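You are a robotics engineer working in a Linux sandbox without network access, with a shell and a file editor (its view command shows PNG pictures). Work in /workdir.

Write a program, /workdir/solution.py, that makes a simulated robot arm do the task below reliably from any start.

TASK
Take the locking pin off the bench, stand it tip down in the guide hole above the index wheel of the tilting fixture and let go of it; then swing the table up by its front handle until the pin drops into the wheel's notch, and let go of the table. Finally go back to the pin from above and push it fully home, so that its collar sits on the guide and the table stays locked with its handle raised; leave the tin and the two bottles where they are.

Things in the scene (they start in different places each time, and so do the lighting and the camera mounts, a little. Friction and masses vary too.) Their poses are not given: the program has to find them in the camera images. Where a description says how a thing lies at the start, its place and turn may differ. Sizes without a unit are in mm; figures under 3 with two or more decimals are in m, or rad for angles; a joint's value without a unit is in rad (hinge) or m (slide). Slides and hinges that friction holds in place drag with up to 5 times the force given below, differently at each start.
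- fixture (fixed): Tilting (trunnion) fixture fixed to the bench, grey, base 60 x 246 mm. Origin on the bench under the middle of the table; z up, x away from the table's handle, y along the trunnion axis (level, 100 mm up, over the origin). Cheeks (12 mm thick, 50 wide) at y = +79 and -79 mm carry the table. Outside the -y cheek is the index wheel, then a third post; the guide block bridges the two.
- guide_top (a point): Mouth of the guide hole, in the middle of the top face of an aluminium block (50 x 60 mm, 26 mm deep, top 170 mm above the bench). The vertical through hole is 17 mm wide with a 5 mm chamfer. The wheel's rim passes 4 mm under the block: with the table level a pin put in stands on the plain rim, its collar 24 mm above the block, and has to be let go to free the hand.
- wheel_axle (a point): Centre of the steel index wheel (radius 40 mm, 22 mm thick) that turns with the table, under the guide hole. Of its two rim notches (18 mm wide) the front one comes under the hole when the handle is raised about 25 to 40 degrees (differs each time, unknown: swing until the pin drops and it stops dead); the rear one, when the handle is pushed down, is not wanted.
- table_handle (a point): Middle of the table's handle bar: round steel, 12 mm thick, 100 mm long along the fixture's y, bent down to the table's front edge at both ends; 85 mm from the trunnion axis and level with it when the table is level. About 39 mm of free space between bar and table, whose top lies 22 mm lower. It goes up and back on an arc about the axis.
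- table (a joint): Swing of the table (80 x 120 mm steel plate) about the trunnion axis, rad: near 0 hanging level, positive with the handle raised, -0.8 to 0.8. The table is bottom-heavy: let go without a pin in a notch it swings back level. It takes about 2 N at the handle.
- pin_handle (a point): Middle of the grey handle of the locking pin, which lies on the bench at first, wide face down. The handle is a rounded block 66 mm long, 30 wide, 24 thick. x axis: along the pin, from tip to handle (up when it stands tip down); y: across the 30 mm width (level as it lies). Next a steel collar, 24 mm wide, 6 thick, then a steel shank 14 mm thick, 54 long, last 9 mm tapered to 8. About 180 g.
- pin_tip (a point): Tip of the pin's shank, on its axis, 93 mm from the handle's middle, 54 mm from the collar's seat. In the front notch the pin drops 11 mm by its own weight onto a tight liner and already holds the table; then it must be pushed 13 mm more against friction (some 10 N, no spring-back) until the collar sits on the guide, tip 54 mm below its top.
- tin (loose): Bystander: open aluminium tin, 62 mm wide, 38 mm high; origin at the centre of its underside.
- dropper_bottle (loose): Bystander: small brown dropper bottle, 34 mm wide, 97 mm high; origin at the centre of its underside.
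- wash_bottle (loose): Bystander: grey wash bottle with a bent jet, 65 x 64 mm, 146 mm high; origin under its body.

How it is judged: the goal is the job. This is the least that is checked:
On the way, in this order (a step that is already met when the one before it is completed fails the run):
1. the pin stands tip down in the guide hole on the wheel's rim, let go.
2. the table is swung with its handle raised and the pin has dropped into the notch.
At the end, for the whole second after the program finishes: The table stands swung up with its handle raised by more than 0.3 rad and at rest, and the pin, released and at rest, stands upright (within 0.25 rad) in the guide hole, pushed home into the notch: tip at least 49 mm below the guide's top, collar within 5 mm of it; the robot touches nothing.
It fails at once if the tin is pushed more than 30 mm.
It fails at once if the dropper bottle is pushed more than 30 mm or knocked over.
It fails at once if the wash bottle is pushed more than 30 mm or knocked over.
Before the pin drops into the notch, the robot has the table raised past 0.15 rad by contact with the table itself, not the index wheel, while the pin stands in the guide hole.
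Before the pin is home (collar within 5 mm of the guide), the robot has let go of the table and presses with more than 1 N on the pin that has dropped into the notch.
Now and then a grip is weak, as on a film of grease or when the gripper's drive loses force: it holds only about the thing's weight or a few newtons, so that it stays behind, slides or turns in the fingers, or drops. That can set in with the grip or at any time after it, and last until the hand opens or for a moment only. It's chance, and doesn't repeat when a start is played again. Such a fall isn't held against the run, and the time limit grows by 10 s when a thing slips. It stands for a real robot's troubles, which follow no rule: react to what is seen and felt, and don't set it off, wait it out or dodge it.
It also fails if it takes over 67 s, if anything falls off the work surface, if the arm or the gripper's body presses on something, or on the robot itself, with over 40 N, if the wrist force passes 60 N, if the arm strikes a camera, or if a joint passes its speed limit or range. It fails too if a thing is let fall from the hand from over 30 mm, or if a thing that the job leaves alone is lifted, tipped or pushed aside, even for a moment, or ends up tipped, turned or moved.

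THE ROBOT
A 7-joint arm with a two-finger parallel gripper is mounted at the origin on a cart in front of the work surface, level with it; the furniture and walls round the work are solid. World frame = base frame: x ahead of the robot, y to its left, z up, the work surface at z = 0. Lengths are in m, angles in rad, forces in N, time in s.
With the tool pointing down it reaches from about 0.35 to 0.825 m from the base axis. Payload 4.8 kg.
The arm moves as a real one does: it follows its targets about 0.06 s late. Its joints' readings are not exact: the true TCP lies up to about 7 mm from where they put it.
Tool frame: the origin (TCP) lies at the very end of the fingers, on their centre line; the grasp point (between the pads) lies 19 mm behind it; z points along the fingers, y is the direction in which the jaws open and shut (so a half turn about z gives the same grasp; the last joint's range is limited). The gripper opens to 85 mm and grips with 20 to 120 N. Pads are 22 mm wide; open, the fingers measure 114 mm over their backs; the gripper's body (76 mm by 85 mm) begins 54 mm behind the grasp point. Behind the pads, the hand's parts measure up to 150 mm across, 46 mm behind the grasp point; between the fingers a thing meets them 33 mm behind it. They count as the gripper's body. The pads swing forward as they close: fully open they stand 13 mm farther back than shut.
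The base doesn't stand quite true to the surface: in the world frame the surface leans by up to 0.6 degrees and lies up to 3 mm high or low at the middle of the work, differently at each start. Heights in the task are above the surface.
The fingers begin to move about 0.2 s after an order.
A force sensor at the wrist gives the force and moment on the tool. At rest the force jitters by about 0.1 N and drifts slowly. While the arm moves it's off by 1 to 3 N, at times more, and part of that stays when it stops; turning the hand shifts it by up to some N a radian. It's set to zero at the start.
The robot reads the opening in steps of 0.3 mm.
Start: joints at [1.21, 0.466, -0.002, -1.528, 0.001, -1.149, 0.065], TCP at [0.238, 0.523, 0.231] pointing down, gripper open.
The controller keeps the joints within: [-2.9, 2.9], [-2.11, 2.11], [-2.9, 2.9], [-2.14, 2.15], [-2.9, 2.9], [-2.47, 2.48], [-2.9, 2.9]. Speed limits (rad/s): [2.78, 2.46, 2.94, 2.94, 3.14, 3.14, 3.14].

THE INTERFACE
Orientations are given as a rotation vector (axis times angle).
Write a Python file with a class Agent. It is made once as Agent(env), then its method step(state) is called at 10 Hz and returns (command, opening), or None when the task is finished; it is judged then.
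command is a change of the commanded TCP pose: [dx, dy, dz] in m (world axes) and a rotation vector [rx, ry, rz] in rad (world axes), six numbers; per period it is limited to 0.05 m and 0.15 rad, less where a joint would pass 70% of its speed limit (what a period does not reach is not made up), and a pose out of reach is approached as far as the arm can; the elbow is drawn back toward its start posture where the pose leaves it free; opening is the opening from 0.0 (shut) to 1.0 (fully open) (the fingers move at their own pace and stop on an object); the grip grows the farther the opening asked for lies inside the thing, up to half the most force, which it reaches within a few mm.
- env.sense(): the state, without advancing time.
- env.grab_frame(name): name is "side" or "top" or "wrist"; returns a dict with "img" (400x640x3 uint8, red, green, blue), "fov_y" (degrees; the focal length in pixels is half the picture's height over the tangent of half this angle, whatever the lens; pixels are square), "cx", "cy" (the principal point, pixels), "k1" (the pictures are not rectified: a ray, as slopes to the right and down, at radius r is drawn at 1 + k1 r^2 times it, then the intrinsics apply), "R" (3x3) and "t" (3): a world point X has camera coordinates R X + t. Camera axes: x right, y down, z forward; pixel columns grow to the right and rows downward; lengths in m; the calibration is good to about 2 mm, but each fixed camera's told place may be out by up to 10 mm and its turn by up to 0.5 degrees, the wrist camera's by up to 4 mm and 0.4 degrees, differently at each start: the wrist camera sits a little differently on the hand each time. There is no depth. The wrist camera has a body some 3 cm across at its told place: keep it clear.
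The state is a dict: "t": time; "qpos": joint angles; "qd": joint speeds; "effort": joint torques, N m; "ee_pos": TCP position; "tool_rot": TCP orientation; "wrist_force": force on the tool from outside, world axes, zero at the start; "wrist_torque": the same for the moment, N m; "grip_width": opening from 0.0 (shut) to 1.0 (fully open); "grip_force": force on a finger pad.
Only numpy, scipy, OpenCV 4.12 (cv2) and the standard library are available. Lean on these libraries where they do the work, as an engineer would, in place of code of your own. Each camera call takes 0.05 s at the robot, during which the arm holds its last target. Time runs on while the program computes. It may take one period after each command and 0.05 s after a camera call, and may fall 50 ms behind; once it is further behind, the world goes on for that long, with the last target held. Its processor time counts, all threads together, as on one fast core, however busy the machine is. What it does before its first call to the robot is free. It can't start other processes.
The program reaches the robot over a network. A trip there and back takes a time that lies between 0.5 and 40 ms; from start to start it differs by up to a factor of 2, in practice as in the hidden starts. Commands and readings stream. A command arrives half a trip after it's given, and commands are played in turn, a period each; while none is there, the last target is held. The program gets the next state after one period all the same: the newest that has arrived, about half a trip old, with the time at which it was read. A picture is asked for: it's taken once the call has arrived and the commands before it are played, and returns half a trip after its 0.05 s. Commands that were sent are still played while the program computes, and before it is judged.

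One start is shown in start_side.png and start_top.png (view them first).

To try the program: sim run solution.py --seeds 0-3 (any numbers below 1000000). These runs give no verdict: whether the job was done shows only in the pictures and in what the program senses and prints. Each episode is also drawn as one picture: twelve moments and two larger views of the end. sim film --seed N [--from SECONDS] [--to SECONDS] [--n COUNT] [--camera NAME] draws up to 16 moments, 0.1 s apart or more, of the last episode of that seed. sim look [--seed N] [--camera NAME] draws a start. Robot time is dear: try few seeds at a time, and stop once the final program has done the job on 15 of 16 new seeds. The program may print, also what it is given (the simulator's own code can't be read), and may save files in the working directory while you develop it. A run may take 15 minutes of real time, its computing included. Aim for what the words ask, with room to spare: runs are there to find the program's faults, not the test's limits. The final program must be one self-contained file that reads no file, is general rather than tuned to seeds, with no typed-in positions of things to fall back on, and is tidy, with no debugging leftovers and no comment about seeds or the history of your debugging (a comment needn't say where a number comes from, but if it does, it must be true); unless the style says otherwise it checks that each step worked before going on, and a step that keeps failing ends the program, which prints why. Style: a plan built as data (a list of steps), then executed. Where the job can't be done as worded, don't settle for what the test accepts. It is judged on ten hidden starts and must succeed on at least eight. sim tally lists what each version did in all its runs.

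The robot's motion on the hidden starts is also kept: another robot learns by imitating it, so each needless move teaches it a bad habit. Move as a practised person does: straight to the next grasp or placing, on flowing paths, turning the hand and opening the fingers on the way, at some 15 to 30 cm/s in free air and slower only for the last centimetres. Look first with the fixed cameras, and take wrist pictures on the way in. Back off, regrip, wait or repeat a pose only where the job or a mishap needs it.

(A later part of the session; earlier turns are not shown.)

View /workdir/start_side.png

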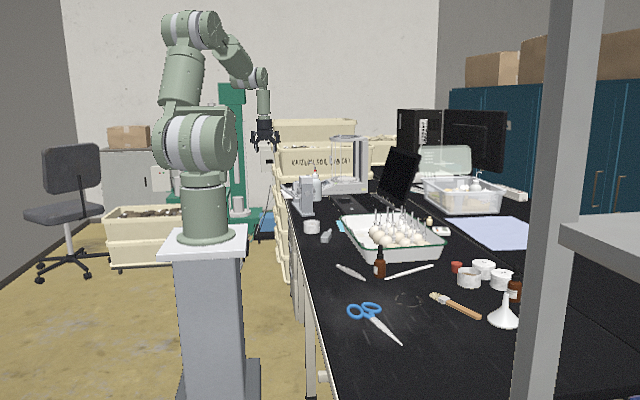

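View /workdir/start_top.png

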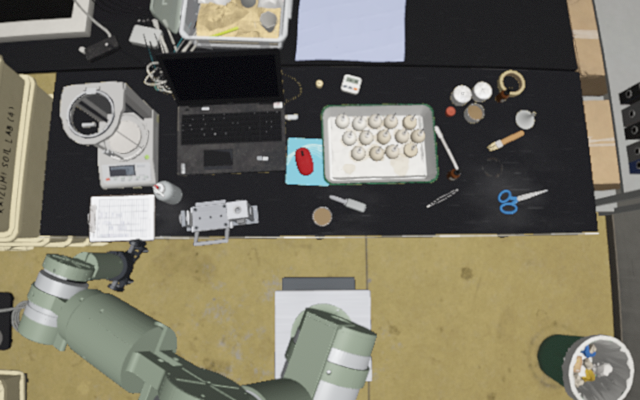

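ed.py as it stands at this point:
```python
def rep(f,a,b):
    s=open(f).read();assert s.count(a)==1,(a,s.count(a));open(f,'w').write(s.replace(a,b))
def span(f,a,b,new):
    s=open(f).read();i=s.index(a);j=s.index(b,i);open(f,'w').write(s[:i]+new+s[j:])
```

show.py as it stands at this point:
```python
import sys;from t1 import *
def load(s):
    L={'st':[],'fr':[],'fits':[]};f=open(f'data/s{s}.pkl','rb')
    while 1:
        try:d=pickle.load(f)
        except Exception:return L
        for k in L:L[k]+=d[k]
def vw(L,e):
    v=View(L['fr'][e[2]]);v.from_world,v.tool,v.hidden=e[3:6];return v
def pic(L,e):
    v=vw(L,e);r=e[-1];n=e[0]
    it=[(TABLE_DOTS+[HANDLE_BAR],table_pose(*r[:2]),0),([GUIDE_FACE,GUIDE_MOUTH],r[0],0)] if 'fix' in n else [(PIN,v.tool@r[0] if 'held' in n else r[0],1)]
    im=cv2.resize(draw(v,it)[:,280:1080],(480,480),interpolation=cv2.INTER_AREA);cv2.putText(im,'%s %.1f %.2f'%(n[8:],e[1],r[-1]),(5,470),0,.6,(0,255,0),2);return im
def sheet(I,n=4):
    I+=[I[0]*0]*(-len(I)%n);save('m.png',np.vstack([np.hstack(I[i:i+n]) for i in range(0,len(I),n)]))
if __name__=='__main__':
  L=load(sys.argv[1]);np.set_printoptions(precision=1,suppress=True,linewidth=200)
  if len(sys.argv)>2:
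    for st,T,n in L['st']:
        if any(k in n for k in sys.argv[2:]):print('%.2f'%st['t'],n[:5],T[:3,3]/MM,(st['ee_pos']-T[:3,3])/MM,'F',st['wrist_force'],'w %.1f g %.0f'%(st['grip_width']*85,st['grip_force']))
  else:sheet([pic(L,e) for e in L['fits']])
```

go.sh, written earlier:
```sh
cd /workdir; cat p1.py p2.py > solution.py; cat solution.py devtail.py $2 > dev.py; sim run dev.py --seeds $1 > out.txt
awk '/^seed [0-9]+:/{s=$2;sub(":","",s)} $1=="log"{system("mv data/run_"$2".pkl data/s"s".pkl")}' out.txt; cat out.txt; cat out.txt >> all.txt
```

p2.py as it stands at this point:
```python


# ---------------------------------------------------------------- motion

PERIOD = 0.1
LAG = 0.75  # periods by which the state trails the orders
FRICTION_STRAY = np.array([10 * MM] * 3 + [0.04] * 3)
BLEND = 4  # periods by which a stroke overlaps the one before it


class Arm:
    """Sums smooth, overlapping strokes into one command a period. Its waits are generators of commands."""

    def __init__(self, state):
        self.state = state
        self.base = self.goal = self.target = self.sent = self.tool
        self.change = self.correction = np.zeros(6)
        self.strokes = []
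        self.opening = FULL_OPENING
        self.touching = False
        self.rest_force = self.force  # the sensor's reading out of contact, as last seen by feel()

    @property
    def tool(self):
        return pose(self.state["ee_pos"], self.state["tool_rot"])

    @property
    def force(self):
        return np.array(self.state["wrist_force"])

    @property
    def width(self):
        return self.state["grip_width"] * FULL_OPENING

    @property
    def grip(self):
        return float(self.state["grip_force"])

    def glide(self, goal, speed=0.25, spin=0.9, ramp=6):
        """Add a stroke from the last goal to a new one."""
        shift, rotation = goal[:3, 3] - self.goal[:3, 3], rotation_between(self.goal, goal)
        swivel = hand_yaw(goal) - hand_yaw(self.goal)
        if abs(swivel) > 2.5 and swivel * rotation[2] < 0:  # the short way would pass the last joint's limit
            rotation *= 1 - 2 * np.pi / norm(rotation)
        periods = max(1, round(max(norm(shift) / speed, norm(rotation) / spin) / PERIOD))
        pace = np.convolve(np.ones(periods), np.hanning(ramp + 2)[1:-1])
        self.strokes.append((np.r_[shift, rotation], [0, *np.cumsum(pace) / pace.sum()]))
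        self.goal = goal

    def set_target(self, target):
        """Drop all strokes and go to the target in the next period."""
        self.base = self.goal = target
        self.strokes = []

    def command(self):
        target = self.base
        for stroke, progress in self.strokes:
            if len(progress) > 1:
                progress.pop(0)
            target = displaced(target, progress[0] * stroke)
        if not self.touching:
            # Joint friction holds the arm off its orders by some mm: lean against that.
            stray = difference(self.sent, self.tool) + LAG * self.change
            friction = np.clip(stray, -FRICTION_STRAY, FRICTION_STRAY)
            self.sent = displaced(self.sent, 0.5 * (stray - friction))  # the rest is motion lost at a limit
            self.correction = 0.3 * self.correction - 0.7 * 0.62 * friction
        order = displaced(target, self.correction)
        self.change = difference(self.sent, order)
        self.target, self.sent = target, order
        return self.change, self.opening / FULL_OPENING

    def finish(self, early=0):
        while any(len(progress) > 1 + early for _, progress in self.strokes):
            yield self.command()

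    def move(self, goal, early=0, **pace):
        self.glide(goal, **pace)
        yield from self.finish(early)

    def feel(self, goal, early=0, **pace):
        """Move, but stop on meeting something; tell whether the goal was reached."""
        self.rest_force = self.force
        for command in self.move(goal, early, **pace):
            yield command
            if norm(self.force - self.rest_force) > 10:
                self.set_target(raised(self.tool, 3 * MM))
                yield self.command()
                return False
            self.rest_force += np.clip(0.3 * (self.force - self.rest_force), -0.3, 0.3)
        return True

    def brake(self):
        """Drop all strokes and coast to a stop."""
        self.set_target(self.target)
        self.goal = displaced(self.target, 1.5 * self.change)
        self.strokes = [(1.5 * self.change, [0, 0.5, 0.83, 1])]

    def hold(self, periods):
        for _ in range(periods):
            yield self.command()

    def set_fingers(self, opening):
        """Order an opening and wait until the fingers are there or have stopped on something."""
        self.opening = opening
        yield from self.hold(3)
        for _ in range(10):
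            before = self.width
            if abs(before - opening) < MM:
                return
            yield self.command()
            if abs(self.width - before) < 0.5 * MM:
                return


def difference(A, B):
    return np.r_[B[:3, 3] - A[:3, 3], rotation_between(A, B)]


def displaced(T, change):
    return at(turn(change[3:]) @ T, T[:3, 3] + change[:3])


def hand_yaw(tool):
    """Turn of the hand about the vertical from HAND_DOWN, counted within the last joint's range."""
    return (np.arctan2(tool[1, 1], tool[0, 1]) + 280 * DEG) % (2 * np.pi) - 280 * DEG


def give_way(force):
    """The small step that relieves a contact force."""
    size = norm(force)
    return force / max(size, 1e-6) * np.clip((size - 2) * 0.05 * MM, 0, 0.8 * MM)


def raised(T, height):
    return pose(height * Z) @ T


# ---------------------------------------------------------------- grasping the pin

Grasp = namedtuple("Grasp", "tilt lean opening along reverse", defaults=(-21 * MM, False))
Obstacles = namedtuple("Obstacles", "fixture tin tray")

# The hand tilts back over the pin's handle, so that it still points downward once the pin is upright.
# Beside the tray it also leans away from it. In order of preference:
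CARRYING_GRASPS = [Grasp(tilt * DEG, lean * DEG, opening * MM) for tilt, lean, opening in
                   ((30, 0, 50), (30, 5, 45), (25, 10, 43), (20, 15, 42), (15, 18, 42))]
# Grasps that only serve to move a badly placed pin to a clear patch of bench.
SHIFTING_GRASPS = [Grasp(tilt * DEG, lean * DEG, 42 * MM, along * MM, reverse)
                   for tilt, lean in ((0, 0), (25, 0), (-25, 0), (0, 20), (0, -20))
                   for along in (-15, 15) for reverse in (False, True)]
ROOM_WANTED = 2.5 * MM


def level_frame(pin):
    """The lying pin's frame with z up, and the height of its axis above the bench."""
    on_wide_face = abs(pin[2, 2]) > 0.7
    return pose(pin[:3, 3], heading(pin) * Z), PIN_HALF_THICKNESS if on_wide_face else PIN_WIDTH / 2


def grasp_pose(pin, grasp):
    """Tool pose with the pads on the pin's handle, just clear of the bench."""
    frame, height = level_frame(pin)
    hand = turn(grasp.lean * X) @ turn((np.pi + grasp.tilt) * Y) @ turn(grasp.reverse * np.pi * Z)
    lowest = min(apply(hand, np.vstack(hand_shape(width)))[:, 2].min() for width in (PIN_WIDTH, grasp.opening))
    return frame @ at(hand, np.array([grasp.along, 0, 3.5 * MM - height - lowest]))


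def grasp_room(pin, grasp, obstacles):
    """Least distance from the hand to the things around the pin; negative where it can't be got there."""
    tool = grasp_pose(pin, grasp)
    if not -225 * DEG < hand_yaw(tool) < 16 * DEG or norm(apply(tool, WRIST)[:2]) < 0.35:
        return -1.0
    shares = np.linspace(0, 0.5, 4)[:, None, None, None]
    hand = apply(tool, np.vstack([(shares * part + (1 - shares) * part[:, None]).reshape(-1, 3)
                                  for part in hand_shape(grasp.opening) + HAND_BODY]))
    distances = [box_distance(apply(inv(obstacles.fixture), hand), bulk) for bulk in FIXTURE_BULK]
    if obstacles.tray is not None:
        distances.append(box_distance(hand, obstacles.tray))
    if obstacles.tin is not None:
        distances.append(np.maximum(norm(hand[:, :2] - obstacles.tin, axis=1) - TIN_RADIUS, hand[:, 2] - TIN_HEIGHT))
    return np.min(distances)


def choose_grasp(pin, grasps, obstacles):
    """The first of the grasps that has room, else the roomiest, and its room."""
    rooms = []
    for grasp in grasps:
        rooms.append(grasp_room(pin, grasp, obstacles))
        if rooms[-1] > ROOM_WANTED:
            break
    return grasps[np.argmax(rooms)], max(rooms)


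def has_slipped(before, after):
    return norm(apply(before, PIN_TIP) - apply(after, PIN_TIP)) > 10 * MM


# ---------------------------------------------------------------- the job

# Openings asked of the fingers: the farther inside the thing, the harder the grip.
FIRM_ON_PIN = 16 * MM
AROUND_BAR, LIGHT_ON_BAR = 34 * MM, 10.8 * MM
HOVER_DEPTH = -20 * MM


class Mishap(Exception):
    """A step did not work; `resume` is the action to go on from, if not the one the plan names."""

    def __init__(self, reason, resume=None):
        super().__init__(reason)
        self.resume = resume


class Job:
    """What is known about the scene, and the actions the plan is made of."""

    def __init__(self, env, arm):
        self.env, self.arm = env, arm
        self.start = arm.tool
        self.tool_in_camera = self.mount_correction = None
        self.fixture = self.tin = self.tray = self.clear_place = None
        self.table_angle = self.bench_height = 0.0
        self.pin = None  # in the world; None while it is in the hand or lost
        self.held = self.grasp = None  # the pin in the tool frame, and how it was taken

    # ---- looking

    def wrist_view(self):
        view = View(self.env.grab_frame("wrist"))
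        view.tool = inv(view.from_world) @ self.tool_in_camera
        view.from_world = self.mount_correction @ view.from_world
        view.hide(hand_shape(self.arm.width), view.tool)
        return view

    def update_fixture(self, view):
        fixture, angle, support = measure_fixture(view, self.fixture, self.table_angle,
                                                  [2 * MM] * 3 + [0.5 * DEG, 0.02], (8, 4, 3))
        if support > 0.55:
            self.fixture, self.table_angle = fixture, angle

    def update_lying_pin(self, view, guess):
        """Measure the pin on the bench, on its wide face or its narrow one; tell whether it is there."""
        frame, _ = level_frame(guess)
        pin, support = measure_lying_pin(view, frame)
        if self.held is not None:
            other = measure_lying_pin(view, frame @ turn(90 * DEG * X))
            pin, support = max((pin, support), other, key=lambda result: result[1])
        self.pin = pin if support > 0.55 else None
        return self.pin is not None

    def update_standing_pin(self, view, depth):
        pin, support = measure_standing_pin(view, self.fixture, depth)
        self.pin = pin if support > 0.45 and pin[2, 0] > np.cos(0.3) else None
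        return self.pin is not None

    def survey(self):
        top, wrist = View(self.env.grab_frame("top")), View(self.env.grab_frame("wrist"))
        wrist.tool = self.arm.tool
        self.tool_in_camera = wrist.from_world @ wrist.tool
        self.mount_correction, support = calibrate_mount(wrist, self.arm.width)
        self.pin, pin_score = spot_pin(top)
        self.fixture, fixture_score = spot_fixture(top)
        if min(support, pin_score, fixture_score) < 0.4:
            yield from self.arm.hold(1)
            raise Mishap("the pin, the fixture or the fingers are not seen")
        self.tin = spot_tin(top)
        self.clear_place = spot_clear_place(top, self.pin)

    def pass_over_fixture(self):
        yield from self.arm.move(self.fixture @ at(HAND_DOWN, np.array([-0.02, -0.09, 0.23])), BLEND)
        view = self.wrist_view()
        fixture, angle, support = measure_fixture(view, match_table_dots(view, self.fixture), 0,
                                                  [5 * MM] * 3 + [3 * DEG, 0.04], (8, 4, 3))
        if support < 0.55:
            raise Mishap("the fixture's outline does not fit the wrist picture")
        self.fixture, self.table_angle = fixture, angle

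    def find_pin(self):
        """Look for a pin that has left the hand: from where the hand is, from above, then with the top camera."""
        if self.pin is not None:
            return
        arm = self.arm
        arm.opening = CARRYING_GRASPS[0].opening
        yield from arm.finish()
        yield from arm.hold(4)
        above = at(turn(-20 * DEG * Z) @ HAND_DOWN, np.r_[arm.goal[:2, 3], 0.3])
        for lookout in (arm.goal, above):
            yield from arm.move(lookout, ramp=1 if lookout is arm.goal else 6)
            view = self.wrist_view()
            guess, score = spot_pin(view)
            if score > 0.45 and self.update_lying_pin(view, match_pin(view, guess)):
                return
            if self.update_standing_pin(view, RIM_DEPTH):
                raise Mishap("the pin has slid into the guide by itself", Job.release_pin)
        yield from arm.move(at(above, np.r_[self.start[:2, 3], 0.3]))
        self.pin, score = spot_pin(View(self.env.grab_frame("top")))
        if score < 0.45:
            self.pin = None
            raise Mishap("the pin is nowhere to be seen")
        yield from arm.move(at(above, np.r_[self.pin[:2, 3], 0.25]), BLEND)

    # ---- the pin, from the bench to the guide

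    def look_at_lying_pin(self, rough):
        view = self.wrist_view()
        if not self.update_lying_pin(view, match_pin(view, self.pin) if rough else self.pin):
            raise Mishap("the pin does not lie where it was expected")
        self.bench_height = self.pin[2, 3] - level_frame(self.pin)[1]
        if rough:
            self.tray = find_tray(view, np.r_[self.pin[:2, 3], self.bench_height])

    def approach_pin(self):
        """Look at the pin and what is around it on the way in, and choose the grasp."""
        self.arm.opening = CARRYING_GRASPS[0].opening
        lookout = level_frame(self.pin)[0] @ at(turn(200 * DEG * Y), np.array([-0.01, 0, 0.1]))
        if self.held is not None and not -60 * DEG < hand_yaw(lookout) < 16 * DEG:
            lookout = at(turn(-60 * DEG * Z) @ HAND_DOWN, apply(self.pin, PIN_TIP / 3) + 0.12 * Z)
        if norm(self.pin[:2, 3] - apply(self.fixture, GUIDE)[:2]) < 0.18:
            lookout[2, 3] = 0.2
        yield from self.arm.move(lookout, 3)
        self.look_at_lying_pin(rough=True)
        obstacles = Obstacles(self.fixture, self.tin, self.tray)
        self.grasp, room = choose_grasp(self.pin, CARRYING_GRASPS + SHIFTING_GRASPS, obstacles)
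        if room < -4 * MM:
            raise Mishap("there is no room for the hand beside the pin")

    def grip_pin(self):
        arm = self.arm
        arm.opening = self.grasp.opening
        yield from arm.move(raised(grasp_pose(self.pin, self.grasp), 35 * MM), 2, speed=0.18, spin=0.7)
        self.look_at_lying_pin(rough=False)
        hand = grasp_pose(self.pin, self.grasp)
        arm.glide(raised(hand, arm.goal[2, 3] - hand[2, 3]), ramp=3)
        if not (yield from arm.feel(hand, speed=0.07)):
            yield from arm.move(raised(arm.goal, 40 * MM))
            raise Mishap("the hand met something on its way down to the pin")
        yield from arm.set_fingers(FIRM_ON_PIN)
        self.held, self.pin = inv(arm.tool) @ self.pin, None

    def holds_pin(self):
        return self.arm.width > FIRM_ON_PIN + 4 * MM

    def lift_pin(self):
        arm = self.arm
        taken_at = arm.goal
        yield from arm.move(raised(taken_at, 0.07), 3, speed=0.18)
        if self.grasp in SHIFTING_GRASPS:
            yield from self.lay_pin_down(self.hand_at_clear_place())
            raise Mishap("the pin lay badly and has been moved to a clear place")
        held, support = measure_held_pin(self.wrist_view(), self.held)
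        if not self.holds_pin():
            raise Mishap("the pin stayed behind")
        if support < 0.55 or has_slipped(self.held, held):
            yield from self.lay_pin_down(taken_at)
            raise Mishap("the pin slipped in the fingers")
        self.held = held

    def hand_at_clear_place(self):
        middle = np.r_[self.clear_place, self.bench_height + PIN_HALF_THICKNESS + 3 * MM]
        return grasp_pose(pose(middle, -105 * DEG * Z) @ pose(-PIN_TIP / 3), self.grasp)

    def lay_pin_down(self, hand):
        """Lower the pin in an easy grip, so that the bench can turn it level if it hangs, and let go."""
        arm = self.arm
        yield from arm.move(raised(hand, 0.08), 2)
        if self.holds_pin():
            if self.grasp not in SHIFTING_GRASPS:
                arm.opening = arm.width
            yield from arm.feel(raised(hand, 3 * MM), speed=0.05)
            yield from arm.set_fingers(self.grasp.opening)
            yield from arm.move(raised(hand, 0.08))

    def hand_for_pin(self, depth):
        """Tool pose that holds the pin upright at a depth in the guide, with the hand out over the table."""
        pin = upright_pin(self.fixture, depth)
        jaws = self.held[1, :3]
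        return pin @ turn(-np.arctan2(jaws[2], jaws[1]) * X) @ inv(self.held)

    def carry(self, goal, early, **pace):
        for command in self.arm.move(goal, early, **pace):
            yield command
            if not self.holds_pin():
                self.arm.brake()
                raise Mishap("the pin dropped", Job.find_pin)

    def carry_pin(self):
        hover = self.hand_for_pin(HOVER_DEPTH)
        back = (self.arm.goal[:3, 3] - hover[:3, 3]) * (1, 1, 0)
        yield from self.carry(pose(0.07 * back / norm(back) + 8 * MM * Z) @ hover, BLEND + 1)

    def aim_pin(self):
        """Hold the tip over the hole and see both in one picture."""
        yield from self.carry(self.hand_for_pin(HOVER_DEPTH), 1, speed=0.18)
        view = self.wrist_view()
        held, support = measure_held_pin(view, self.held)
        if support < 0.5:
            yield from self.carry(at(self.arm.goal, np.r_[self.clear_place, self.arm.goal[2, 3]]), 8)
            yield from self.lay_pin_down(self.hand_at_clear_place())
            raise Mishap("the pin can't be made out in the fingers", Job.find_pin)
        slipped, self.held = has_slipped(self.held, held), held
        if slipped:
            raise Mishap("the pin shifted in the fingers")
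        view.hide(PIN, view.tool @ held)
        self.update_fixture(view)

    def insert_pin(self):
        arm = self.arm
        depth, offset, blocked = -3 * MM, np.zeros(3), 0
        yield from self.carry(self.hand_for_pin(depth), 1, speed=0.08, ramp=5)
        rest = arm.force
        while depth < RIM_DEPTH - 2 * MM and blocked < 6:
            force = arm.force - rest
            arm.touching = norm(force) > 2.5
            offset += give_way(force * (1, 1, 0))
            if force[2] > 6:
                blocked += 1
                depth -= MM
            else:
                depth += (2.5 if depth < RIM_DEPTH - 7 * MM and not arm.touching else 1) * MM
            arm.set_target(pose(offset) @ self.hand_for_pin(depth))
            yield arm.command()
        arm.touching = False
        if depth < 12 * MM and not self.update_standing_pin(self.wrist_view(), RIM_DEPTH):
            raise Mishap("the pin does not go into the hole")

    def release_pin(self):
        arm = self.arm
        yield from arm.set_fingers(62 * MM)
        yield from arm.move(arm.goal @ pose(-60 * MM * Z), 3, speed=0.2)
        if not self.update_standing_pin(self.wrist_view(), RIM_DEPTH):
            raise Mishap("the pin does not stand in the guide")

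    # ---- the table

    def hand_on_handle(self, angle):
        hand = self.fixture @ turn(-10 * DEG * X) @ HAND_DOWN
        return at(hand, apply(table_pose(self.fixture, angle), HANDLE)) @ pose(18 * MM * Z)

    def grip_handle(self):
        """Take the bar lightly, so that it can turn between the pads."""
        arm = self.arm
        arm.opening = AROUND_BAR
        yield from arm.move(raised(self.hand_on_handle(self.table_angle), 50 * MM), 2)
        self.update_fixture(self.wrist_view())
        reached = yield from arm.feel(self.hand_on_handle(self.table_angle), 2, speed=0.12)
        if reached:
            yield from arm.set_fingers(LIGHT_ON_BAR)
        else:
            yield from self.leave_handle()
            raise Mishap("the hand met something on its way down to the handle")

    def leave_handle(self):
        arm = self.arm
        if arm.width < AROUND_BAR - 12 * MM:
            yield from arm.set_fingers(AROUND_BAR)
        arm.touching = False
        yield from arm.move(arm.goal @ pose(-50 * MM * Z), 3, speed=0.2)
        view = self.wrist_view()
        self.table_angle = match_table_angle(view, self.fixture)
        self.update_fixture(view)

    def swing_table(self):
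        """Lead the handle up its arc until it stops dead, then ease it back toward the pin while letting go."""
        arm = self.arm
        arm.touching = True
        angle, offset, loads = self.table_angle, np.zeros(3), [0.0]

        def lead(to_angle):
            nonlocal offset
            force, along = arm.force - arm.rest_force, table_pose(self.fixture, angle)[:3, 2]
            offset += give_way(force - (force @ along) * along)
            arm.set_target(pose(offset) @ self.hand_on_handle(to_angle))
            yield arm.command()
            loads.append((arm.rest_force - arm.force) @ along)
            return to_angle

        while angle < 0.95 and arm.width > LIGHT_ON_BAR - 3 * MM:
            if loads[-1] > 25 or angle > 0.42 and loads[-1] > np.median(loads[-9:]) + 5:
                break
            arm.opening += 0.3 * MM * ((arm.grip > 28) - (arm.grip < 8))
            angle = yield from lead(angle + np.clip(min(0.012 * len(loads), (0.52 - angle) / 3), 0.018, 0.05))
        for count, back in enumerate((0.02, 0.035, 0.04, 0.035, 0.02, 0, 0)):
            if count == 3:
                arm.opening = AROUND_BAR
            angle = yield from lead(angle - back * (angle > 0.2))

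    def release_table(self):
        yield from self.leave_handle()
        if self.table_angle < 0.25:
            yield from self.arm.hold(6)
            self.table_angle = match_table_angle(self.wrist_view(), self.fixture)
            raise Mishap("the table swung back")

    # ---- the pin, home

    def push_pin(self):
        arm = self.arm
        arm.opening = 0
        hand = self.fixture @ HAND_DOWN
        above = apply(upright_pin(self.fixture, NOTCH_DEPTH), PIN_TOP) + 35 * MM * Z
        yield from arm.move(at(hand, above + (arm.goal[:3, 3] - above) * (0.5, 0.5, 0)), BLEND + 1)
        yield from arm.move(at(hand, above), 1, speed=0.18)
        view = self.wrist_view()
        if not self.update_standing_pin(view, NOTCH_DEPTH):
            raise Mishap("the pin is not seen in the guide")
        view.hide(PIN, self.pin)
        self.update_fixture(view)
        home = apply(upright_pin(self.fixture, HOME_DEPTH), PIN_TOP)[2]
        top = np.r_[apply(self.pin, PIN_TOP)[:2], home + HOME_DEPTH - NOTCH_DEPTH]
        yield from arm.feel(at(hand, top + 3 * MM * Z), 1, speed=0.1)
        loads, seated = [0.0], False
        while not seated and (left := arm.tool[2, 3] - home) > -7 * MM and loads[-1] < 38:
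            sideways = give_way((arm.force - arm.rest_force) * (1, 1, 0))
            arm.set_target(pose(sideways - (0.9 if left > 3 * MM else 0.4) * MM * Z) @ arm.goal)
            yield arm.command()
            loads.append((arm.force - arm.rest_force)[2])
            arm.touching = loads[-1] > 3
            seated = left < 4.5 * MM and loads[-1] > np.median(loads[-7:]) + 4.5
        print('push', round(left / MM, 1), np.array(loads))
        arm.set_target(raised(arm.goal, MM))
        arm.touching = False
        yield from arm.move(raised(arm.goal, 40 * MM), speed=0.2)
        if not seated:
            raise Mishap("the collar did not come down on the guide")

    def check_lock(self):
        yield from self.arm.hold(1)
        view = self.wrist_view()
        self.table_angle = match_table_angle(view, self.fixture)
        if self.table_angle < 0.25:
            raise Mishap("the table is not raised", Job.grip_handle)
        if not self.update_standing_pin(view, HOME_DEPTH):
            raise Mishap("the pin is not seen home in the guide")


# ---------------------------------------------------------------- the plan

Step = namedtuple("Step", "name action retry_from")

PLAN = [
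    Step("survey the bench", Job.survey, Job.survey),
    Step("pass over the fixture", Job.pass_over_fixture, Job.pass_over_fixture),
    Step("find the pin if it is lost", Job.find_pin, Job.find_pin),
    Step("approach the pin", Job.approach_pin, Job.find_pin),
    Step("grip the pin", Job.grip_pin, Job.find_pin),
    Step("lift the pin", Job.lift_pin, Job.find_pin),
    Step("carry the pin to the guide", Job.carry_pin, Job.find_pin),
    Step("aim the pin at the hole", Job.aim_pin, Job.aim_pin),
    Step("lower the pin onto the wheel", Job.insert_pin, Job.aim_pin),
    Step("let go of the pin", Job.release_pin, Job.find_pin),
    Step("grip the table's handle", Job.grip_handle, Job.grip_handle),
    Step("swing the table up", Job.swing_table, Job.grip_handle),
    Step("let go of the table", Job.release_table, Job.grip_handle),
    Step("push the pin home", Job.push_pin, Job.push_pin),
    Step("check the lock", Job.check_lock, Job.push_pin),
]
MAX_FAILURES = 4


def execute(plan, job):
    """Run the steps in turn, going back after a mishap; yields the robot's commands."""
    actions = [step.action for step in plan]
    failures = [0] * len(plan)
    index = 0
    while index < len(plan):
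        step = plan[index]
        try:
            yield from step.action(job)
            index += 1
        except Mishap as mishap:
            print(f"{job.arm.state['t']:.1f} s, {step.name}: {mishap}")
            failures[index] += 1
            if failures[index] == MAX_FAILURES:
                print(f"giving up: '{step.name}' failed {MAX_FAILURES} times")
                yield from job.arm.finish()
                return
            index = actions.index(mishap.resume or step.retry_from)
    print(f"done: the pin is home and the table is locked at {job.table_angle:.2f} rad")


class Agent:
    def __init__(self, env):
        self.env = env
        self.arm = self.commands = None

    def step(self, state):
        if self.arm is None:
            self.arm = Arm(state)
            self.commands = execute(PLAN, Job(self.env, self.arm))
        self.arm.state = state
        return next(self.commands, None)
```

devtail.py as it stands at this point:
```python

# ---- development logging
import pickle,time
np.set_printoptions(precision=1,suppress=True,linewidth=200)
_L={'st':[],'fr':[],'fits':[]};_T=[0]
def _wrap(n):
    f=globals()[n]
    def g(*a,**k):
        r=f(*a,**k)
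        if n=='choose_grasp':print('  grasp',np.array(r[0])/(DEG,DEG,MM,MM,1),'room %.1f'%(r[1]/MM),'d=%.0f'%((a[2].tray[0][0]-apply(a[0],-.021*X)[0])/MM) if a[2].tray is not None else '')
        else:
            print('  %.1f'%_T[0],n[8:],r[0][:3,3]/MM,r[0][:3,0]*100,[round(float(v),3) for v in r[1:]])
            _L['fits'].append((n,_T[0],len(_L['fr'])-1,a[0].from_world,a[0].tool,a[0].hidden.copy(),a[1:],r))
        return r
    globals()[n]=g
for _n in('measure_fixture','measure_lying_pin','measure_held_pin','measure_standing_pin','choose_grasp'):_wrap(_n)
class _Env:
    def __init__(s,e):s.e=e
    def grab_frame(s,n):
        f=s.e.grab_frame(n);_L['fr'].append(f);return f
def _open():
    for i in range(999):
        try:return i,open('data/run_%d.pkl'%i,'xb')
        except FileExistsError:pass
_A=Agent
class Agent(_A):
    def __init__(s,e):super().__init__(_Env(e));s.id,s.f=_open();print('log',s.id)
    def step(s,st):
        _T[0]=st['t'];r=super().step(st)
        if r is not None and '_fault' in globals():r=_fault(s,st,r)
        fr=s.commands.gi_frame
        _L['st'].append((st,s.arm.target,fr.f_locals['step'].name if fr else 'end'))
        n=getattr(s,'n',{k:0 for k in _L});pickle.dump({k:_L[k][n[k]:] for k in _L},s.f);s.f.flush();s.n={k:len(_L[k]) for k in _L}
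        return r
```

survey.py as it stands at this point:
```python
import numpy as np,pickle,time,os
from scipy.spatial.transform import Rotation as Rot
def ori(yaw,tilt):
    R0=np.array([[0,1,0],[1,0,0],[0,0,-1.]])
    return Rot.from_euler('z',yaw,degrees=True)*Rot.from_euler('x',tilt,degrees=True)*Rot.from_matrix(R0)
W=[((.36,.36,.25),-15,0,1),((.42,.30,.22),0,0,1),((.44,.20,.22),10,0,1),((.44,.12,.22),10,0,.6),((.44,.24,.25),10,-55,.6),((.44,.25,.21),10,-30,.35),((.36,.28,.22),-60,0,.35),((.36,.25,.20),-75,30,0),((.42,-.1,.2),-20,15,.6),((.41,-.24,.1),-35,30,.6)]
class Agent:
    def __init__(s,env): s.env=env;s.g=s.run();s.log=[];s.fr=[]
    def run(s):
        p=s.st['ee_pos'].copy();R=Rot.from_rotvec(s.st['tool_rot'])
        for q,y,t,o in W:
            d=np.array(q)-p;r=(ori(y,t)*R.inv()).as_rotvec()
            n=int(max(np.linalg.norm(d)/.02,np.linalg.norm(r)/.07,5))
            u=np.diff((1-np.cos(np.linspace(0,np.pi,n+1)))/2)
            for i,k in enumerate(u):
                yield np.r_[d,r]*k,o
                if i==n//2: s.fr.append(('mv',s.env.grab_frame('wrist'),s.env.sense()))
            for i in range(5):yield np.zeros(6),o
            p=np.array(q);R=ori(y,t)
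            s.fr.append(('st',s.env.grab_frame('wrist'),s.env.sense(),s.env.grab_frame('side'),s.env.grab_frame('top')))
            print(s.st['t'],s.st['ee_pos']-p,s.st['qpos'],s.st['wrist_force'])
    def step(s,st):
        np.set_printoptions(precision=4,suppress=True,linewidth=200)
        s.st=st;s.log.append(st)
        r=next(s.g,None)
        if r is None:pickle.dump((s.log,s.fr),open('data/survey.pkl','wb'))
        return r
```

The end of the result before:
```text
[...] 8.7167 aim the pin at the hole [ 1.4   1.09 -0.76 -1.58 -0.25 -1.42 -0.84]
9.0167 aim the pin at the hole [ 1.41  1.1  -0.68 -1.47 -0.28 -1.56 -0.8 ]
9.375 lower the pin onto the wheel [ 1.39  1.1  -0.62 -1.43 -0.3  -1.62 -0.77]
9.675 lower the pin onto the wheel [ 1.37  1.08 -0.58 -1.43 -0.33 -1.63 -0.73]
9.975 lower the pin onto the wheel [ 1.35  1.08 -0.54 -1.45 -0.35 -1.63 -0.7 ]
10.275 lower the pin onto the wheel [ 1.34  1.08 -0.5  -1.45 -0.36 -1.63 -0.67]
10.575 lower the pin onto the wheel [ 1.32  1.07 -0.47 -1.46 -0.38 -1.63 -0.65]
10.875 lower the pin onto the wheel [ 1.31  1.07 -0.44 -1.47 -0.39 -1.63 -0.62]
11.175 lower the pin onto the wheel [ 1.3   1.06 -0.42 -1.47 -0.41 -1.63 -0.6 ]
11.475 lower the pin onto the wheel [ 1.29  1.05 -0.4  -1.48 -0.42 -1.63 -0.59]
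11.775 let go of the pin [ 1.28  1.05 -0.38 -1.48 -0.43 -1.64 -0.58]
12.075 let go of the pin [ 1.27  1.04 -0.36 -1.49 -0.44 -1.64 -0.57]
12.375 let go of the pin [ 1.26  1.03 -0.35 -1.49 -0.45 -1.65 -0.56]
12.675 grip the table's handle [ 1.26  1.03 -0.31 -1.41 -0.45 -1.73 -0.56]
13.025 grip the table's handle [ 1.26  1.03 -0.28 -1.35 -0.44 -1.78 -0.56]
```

```bash
cd /workdir; python3 - <<'E'
from ed import *
rep('p2.py',"        yield from arm.set_fingers(FIRM_ON_PIN)\n","        yield from arm.set_fingers(pinch_width(self.pin, self.grasp) - 1.5 * MM)\n")
rep('p2.py',"        yield from arm.move(raised(taken_at, 0.07), 3, speed=0.18)\n","""        arm.glide(raised(taken_at, 0.07), speed=0.18)
        yield from arm.hold(2)
        arm.opening = FIRM_ON_PIN  # squeezing drives the pads forward, so not while the pin is on the bench
        yield from arm.finish(2)
""")
rep('p2.py',"def grasp_room",'''def pinch_width(pin, grasp):
    return np.ptp(apply(inv(grasp_pose(pin, grasp)) @ pin, PIN[0])[:, 1])


def grasp_room''')
rep('p2.py',"at(turn(200 * DEG * Y), np.array([-0.01, 0, 0.1]))","at(turn(210 * DEG * Y), np.array([0.0, 0, 0.1]))")
rep('p2.py',"yield from self.arm.move(lookout, 3)","yield from self.arm.move(lookout, 4, ramp=10)")
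rep('p2.py',"0.23])), BLEND)","0.23])), 6, ramp=10)")
rep('p2.py',"-0.02, -0.09, 0.23","-0.015, -0.11, 0.23")
rep('p2.py',"35 * MM), 2, speed=0.18, spin=0.7)","30 * MM), 3, speed=0.12, spin=0.5, ramp=8)")
rep('p2.py',"arm.goal[2, 3] - hand[2, 3]), ramp=3)","arm.goal[2, 3] - hand[2, 3]), ramp=4)")
s=open('p2.py').read()
s=s.replace("        if not self.touching:\n","        if True:\n")
open('p2.py','w').write(s)
rep('p2.py',"(0.02, 0.035, 0.04, 0.035, 0.02, 0, 0)","(0.02, 0.025, 0.025, 0.025, 0.02, 0.01)")
rep('p2.py',"""        if self.table_angle < 0.25:
            raise Mishap("the table is not raised", Job.grip_handle)
        if not self.update_standing_pin(view, HOME_DEPTH):
            raise Mishap("the pin is not seen home in the guide")
""","""        if not self.update_standing_pin(view, HOME_DEPTH):
            raise Mishap("the pin is not seen home in the guide")
        view.hide(PIN, self.pin)
        self.update_fixture(view)
        if self.table_angle < 0.25:
            raise Mishap("the table is not raised", Job.grip_handle)
""")
rep('devtail.py',"_L['st'].append((st,","st['cmd']=r;_L['st'].append((st,")
rep('devtail.py',"        n=getattr(s","""        if r is None:
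            m={}
            for a,_,k in _L['st']:m[k]=max(m.get(k,0),norm(a['wrist_force']))
            print('maxF',{k:round(v) for k,v in m.items() if v>8})
        n=getattr(s""")
E
bash go.sh 0-1 | grep -v '^      [0-9]*\.[0-9] lying'; for s in 0 1; do python3 show.py $s "grip the pin" lift swing| tail -n +6; echo; done
```

```text
seed 0: ran (26.09 s, 0.27 s of it while the program computed)
  peaks (forces smoothed over 0.04 s; joint_speed as a share of its limit): {'wrist_N': 30.28, 'joint_speed': 0.73}
  printed:
    log 0
      2.1 fixture [387.7 301.1   1.3] [99.9 -3.9  0. ] [0.031, 0.849]
      grasp [ 20.  15.  42. -21.   0.] room 3.8 d=35
      7.3 held_pin [-20.8  -1.5  -3.8] [-94.5   0.6 -32.7] [0.959]
      10.0 held_pin [-20.8  -1.2  -3. ] [-95.1   0.9 -31.1] [0.811]
      10.0 fixture [388.7 300.4   2.6] [99.9 -4.1  0. ] [0.031, 0.864]
      13.4 standing_pin [375.3 206.4 235.5] [-11.8  11.4  98.6] [0.662]
      15.0 fixture [389.1 299.6   0.1] [99.9 -4.5  0. ] [-0.007, 0.85]
      19.7 fixture [389.5 299.4  -0.9] [99.9 -4.4  0. ] [0.43, 0.799]
      21.1 standing_pin [392.5 195.5 221.4] [11.3 -1.5 99.4] [0.747]
      21.1 fixture [386.6 301.5   1.3] [99.9 -3.5  0. ] [0.429, 0.852]
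    push -0.5 [ 0.   0.4  0.3  0.   0.2 -0.1  0.4  8.9 10.3 10.3  9.8 10.4 10.7 10.9 11.2 11.2 11.5 11.7 11.7 12.  12.2 17. ]
      24.7 standing_pin [389.  196.7 213.4] [11.2 -3.5 99.3] [0.616]
      24.7 fixture [386.3 301.6   1.3] [99.9 -3.3  0. ] [0.406, 0.864]
    done: the pin is home and the table is locked at 0.41 rad
    maxF {'let go of the pin': 14, 'swing the table up': 33, 'push the pin home': 20}
seed 1: ran (27.02 s, 0.28 s of it while the program computed)
  peaks (forces smoothed over 0.04 s; joint_speed as a share of its limit): {'wrist_N': 34.59, 'joint_speed': 0.67}
  printed:
    log 1
      2.4 fixture [467.4 262.9  -3.7] [95.8 28.7  0. ] [0.048, 0.925]
      grasp [ 30.   0.  50. -21.   0.] room 35.8 d=77
      7.8 held_pin [-17.    0.2 -11.4] [-87.8  -0.1 -47.8] [0.991]
      10.6 held_pin [-17.    0.1 -11.3] [-88.   -0.2 -47.5] [0.929]
      10.6 fixture [468.4 260.6  -2.6] [95.8 28.6  0. ] [0.048, 0.904]
      13.7 standing_pin [490.8 158.5 230.5] [-9.  -4.3 99.5] [0.799]
      15.0 fixture [468.6 261.1  -4.8] [96. 28.  0.] [0.079, 0.839]
      20.1 fixture [468.6 261.5  -5.1] [96. 28.  0.] [0.526, 0.851]
      21.4 standing_pin [507.3 164.  214.6] [14.8  2.  98.9] [0.838]
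      21.4 fixture [466.8 263.2  -3. ] [95.7 28.9  0. ] [0.526, 0.931]
    push -1.6 [ 0.   4.3 -0.1  0.6  0.4  0.1  0.6  0.3 10.7 10.5 10.9 10.9 11.  11.4 11.6 12.1 12.4 12.5 12.9 12.9 13.2 13.7 13.6 13.9 14.2 14.4 17.8 23.4]
      25.7 standing_pin [504.8 163.8 204.4] [15.1 -1.4 98.8] [0.773]
      25.7 fixture [466.8 263.2  -2.6] [95.7 29.   0. ] [0.523, 0.934]
    done: the pin is home and the table is locked at 0.52 rad
    maxF {'lift the pin': 19, 'swing the table up': 38, 'push the pin home': 26}
seed 0 drawn, picture: /workdir/pics/film_37_0.png
seed 1 drawn, picture: /workdir/pics/film_37_1.png
2 run
4.88 grip  [ 462.1 -184.5   81.6] [  1.2 -10.2  13.5] F [-1.  -1.5  1.7] w 42.0 g 0
4.97 grip  [ 461.7 -180.6   70.2] [-1.2 -9.4 15.4] F [-1.2 -0.9  1.7] w 42.0 g 0
5.08 grip  [ 461.4 -176.9   59.6] [-0.3 -9.4 18. ] F [-1.2 -0.8  0.7] w 42.0 g 0
5.17 grip  [ 461.1 -173.9   51. ] [ 1.2 -8.3 18.2] F [-1.4 -1.7  1. ] w 42.0 g 0
5.28 grip  [ 461.  -171.8   45. ] [ 1.5 -5.2 14.9] F [-1.3 -0.8  1.3] w 42.0 g 0
5.38 grip  [ 460.8 -170.7   41.2] [ 1.1 -0.8  9.6] F [-1.4  0.8  1.3] w 42.0 g 0
5.53 grip  [ 460.7 -170.3   38.2] [0.3 1.1 5.8] F [-1.4 -0.1  2.1] w 42.0 g 0
5.62 grip  [ 460.6 -170.3   34.4] [ 1.8 -0.8  6.7] F [-1.3  0.3  1.2] w 42.0 g 0
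5.72 grip  [ 460.6 -170.4   29. ] [ 0.6 -0.2  9.6] F [-0.9 -0.2  1.6] w 42.0 g 0
5.83 grip  [ 460.6 -170.4   22.7] [ 0.8 -0.6 12.9] F [-1.  -0.3  1.8] w 42.0 g 0
5.92 grip  [ 460.6 -170.4   17.3] [ 1.4 -0.8 12. ] F [-0.4 -0.1  2.6] w 42.0 g 0
6.03 grip  [ 460.6 -170.4   13.8] [0.3 0.3 6.5] F [-0.8  0.3  1.9] w 42.0 g 0
6.12 grip  [ 460.6 -170.4   12.2] [-2.1  2.   0.2] F [-1.4  0.5  0.9] w 42.0 g 0
6.22 grip  [ 460.6 -170.4   11.8] [-2.8  2.2 -2.2] F [-1.3 -0.1  1.1] w 42.0 g 0
6.33 grip  [ 460.6 -170.4   11.8] [-1.9  1.4 -1.7] F [-1.4 -0.2  1.5] w 42.0 g 0
6.42 grip  [ 460.6 -170.4   11.8] [-0.7  0.6 -0.1] F [-1.5  0.   0.7] w 42.0 g 0
6.53 grip  [ 460.6 -170.4   11.8] [ 0.4 -0.   1.6] F [-1.4 -0.3  1.2] w 42.0 g 0
6.62 lift  [ 460.6 -170.4   12.8] [ 0.8 -0.1  1.1] F [-1.7 -0.8  5.3] w 31.6 g 9
6.72 lift  [ 460.6 -170.4   16.8] [ 0.8 -0.1 -2.9] F [-1.7 -1.1  6.2] w 31.3 g 11
6.83 lift  [ 460.6 -170.4   25.5] [  0.8  -0.1 -11.5] F [-0.9  0.   1.9] w 31.3 g 10
6.92 lift  [ 460.6 -170.4   39. ] [ -0.3   1.6 -22.2] F [-1.5  0.8 -0.6] w 31.3 g 10
7.03 lift  [ 460.6 -170.4   54.6] [ -4.2   2.  -28.7] F [-1.3 -0.4 -1.3] w 31.3 g 10
7.12 lift  [ 460.6 -170.4   68.1] [ -4.1   1.1 -25.2] F [-2.2  0.7  0.1] w 28.8 g 57
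7.22 lift  [ 460.6 -170.4   76.9] [  0.9  -0.8 -13.8] F [-0.8  0.4 -0.3] w 28.8 g 57
16.23 swing [304.2 300.3  83.3] [ 0.  -2.4 -3.4] F [1.7 1.4 0.4] w 11.2 g 22
16.33 swing [304.2 300.3  85.4] [-0.  -2.4 -5.6] F [-0.4  0.3 -0.6] w 11.2 g 22
16.43 swing [304.3 300.   88.4] [-0.  -1.9 -8. ] F [-4.8 -8.  -1.7] w 11.2 g 22
16.53 swing [304.9 299.9  92.5] [-0.8 -1.9 -9.9] F [ 5.8 -0.3 -3.3] w 11.2 g 22
16.63 swing [306.1 300.4  96.6] [ -1.8  -2.6 -10.6] F [12.5 12.7 -3.6] w 11.2 g 23
16.73 swing [307.4 301.  100.7] [ -2.7  -3.3 -10.7] F [15.6 20.9 -5.6] w 11.2 g 23
16.83 swing [309.  301.6 104.7] [ -3.5  -3.9 -10. ] F [10.6 14.7 -7.3] w 11.2 g 23
16.93 swing [310.6 302.  108.7] [ -4.2  -4.3 -10.1] F [ 5.6 11.2 -6.4] w 11.2 g 23
17.03 swing [312.1 302.3 112.7] [ -4.9  -4.8 -10.7] F [-0.7  9.6 -4.2] w 11.2 g 23
17.13 swing [313.6 302.5 116.6] [ -5.4  -5.1 -11.1] F [-5.2  7.  -2.3] w 11.2 g 23
17.23 swing [314.6 302.5 119.3] [-5.  -5.2 -9.8] F [-8.8  2.9 -1.8] w 11.2 g 23
17.33 swing [315.1 302.4 121.2] [-4.  -5.  -7.7] F [-12.2  -1.7  -0.2] w 11.2 g 23
17.43 swing [315.4 302.2 122.7] [-3.2 -4.8 -6.5] F [-12.5  -4.3  -0.2] w 11.2 g 23
17.53 swing [315.9 302.  124.2] [-2.9 -4.6 -6.3] F [-10.5  -5.   -1.3] w 11.2 g 23
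17.63 swing [316.5 301.8 125.6] [-2.9 -4.4 -6.5] F [-8.8 -5.4 -2. ] w 11.2 g 23
17.73 swing [317.1 301.5 127. ] [-2.9 -4.1 -6.5] F [-7.6 -6.2 -1.9] w 11.2 g 22
17.83 swing [317.8 301.2 128.4] [-2.8 -3.8 -6.3] F [-5.3 -6.7 -2.1] w 11.2 g 22
17.93 swing [318.7 301.  129.6] [-2.8 -3.6 -6.1] F [-3.5 -6.5 -4.7] w 11.2 g 22
18.03 swing [319.6 300.7 130.9] [-2.9 -3.3 -5.9] F [-3.  -5.8 -5.5] w 11.2 g 22
18.13 swing [320.5 300.5 132.1] [-3.  -3.2 -5.9] F [-3.4 -4.8 -5.1] w 11.2 g 22
18.23 swing [321.3 300.4 133.4] [-2.9 -3.  -5.7] F [-7.2 -4.7 -3.4] w 11.2 g 22
18.33 swing [321.9 299.9 134.8] [-2.3 -2.6 -5.1] F [-10.7  -9.6   0. ] w 11.2 g 22
18.43 swing [322.6 299.6 136.2] [-2.2 -2.4 -5.4] F [-10.6  -5.8  -0.6] w 11.2 g 22
18.53 swing [323.5 299.5 137.4] [-2.4 -2.3 -5.5] F [-6.8 -2.8 -3.4] w 11.2 g 22
18.63 swing [324.5 299.5 138.6] [-2.4 -2.3 -5.3] F [-5.1 -0.6 -6.2] w 11.2 g 22
18.73 swing [323.4 299.4 137.3] [ 0.1 -2.2 -2. ] F [-10.3  -5.   -9.6] w 11.2 g 21
18.83 swing [322.  299.  135.7] [ 2.  -1.8  0.2] F [-11.5  -9.6  -9.9] w 11.2 g 21
18.93 swing [320.7 298.5 134. ] [ 3.3 -1.2  1.9] F [-11.5 -14.  -10.8] w 11.2 g 21
19.03 swing [318.9 298.1 132.7] [ 4.8 -0.9  2.6] F [-17.4 -10.4   2.3] w 11.2 g 23
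19.13 swing [317.3 298.2 131.7] [ 5.  -1.1  1.5] F [-27.6   3.4  18.2] w 11.2 g 25
19.23 swing [316.2 298.4 131.4] [ 4.4 -1.2 -0.2] F [-13.7   3.9   8.7] w 11.2 g 24

5.09 grip  [ 414.3 -222.7   83.2] [ 1.1 -4.3 17.2] F [-0.8 -1.2 -0.3] w 49.9 g 0
5.19 grip  [ 416.4 -221.8   72.2] [-1.5 -3.2 17.7] F [-0.5 -1.4  0. ] w 49.9 g 0
5.29 grip  [ 418.4 -220.9   61.1] [-4.   0.2 17.3] F [-1.3 -1.3 -1.2] w 49.9 g 0
5.39 grip  [ 420.3 -220.1   51. ] [-4.5  0.7 16.3] F [-1.6 -1.  -1.9] w 49.9 g 0
5.49 grip  [ 421.8 -219.4   42.9] [-3.3 -0.5 14.2] F [-0.5 -0.9 -1. ] w 49.9 g 0
5.59 grip  [ 422.9 -218.9   37.2] [-2.2 -0.7 10.7] F [-0.4 -0.5 -1.3] w 49.9 g 0
5.69 grip  [ 423.4 -218.6   33.6] [-1.7 -0.1  7.1] F [-1.  -1.  -1.6] w 49.9 g 0
5.85 grip  [ 423.6 -218.3   30.6] [-1.1  0.1  5.7] F [-1.  -0.9 -0.9] w 49.9 g 0
5.95 grip  [ 423.6 -218.2   26.7] [ 0.9 -1.3  8.2] F [-1.2 -0.9 -1.1] w 49.9 g 0
6.05 grip  [ 423.6 -218.1   21.2] [ 2.3 -0.8 11.1] F [-0.4 -1.4 -0.2] w 49.9 g 0
6.15 grip  [ 423.6 -218.1   14.8] [ 2.  -0.  12.1] F [-0.5 -0.7 -0.8] w 49.9 g 0
6.25 grip  [ 423.6 -218.1    9.3] [0.5 0.5 9.9] F [-0.8 -0.2 -0.3] w 49.9 g 0
6.35 grip  [ 423.6 -218.1    5.7] [-1.2  1.   5.5] F [-1.3 -1.  -1.6] w 49.9 g 0
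6.45 grip  [ 423.6 -218.1    4. ] [-1.5  1.5  1.8] F [-0.5 -0.9 -1.6] w 49.9 g 0
6.55 grip  [ 423.6 -218.1    3.7] [-0.9  1.1  0.3] F [-0.6 -0.8 -0.6] w 49.9 g 0
6.65 grip  [ 423.6 -218.1    3.7] [-0.7  0.8 -0.4] F [-0.7 -1.1 -1. ] w 49.9 g 0
6.75 grip  [ 423.6 -218.1    3.7] [-0.5  0.7 -0.5] F [-0.6 -0.8 -0.9] w 49.9 g 0
6.85 grip  [ 423.6 -218.1    3.7] [0.  0.2 0.3] F [-0.8 -0.6 -1.2] w 49.9 g 0
6.95 grip  [ 423.6 -218.1    3.7] [ 0.6 -0.4  1.3] F [-1.  -0.7 -1. ] w 36.7 g 0
7.05 lift  [ 423.6 -218.1    4.6] [ 0.7 -0.6  0.7] F [-1.5 -1.6  7.7] w 29.3 g 33
7.15 lift  [ 423.6 -218.1    8.6] [ 0.7 -0.5 -3.3] F [-1.1 -4.8 18.1] w 29.3 g 34
7.25 lift  [ 423.6 -218.1   17.4] [  0.2  -0.3 -11.7] F [-0.7 -1.1 -2.9] w 29.3 g 33
7.35 lift  [ 423.6 -218.1   30.9] [ -0.6  -0.5 -22. ] F [-1.7 -1.8 -3.4] w 29.3 g 33
7.45 lift  [ 423.6 -218.1   46.5] [ -1.2   1.1 -26.7] F [-0.5 -0.5 -2.4] w 29.3 g 33
7.55 lift  [ 423.6 -218.1   60. ] [  0.3   0.4 -23.2] F [-1.3 -1.8 -2.9] w 28.5 g 62
7.65 lift  [ 423.6 -218.1   68.7] [  1.4  -1.6 -13.7] F [-1.2 -2.1 -1.8] w 28.5 g 62
16.16 swing [388.3 234.4  85.7] [ 0.1  0.2 -1.1] F [0.7 0.8 0.2] w 11.2 g 21
16.26 swing [388.4 234.1  87.7] [ 0.1  0.5 -2.7] F [-2.9 -6.  -0.1] w 11.2 g 21
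16.36 swing [388.7 233.6  90.8] [-0.1  1.2 -4.7] F [ -2.3 -12.7  -1.1] w 11.2 g 21
16.46 swing [390.  233.3  94.8] [-1.4  1.6 -6.9] F [14.9 -9.8 -4.8] w 11.2 g 21
16.56 swing [391.7 233.5  98.7] [-2.8  1.5 -8.2] F [36.8  0.6 -8.1] w 11.2 g 22
16.66 swing [393.6 234.1 102.6] [-3.8  1.  -8. ] F [28.5 10.2 -8.9] w 11.2 g 22
16.76 swing [395.4 235.  106.4] [-4.3  0.3 -7.2] F [13.3 17.  -7.8] w 11.2 g 22
16.86 swing [397.1 236.3 110.2] [-4.7 -0.7 -7.2] F [ 3.3 21.7 -6.6] w 11.2 g 22
16.96 swing [398.2 237.4 113.2] [-4.8 -1.7 -6.8] F [-3.4 22.  -3.9] w 11.2 g 22
17.06 swing [398.9 238.4 115.1] [-4.2 -2.3 -5.5] F [-7.5 17.1 -3.4] w 11.2 g 22
17.16 swing [399.3 238.9 116.6] [-3.6 -2.4 -4.2] F [-6.1 10.1 -1.7] w 11.2 g 22
17.26 swing [400.  239.1 117.9] [-3.5 -2.3 -3.7] F [-4.1  3.1 -2.5] w 11.2 g 22
17.36 swing [400.7 239.3 119.3] [-3.5 -2.3 -3.5] F [-3.3  1.3 -3. ] w 11.2 g 22
17.46 swing [401.  239.1 120.9] [-2.9 -1.7 -3.1] F [-10.4  -7.9   3.1] w 11.2 g 23
17.56 swing [401.4 239.  122.5] [-2.6 -1.3 -3.4] F [-10.8  -7.3   2.6] w 11.2 g 23
17.66 swing [402.2 238.7 123.8] [-2.9 -0.9 -3.6] F [-1.3 -9.2 -2. ] w 11.2 g 22
17.76 swing [402.9 238.8 125.2] [-2.7 -0.7 -3.2] F [-3.1 -4.4 -2.1] w 11.2 g 22
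17.86 swing [403.7 238.9 126.5] [-2.5 -0.5 -2.8] F [-2.7 -2.4 -1.7] w 11.2 g 22
17.96 swing [404.7 238.9 127.7] [-2.7 -0.3 -2.7] F [ 1.  -4.6 -3.9] w 11.2 g 22
18.06 swing [405.6 239.1 129. ] [-2.8 -0.2 -2.9] F [-0.8 -1.3 -0.8] w 11.2 g 22
18.16 swing [406.3 239.3 130.3] [-2.4 -0.2 -2.7] F [-6.5  0.5  0.8] w 11.2 g 22
18.26 swing [407.  239.6 131.7] [-2.1 -0.1 -2.6] F [-7.4  0.9  1.6] w 11.2 g 22
18.36 swing [407.9 239.8 132.9] [-2.3 -0.2 -2.6] F [-3.8  2.  -1.7] w 11.2 g 22
18.46 swing [408.9 240.1 134. ] [-2.3 -0.2 -2.4] F [-0.8  2.5 -5.5] w 11.2 g 21
18.56 swing [409.7 240.4 135.3] [-1.6 -0.1 -1.8] F [-7.7  2.5  0. ] w 11.2 g 22
18.66 swing [410.5 240.8 136.6] [-1.5 -0.2 -1.8] F [-7.5  3.3  0.2] w 11.2 g 22
18.76 swing [411.5 241.1 137.7] [-1.9 -0.3 -2.1] F [-3.   3.1 -3.9] w 11.2 g 21
18.86 swing [412.6 241.5 138.7] [-2.1 -0.4 -2. ] F [-1.3  3.4 -7.2] w 11.2 g 21
18.96 swing [413.7 241.8 139.7] [-1.9 -0.4 -1.6] F [-4.9  3.  -7.4] w 11.2 g 21
19.06 swing [412.5 241.6 138.5] [-0.   0.1  0.5] F [ -8.4   3.8 -10.6] w 11.2 g 21
19.16 swing [411.1 241.1 137. ] [1.7 0.6 2.3] F [-9.9  0.8 -8.6] w 11.2 g 21
19.26 swing [409.7 240.8 135.5] [3.1 1.  3.8] F [-10.    0.9  -8.6] w 11.2 g 21
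19.36 swing [407.8 240.3 134.3] [4.9 1.5 4.8] F [-17.7  -1.8   2.1] w 11.2 g 22
19.46 swing [406.1 240.  133.5] [5.3 1.3 4. ] F [-22.6   3.6  18.1] w 11.2 g 24
19.56 swing [405.5 239.5 133.1] [4.1 1.5 2.6] F [-2.4 -6.7  6.1] w 11.2 g 22
```

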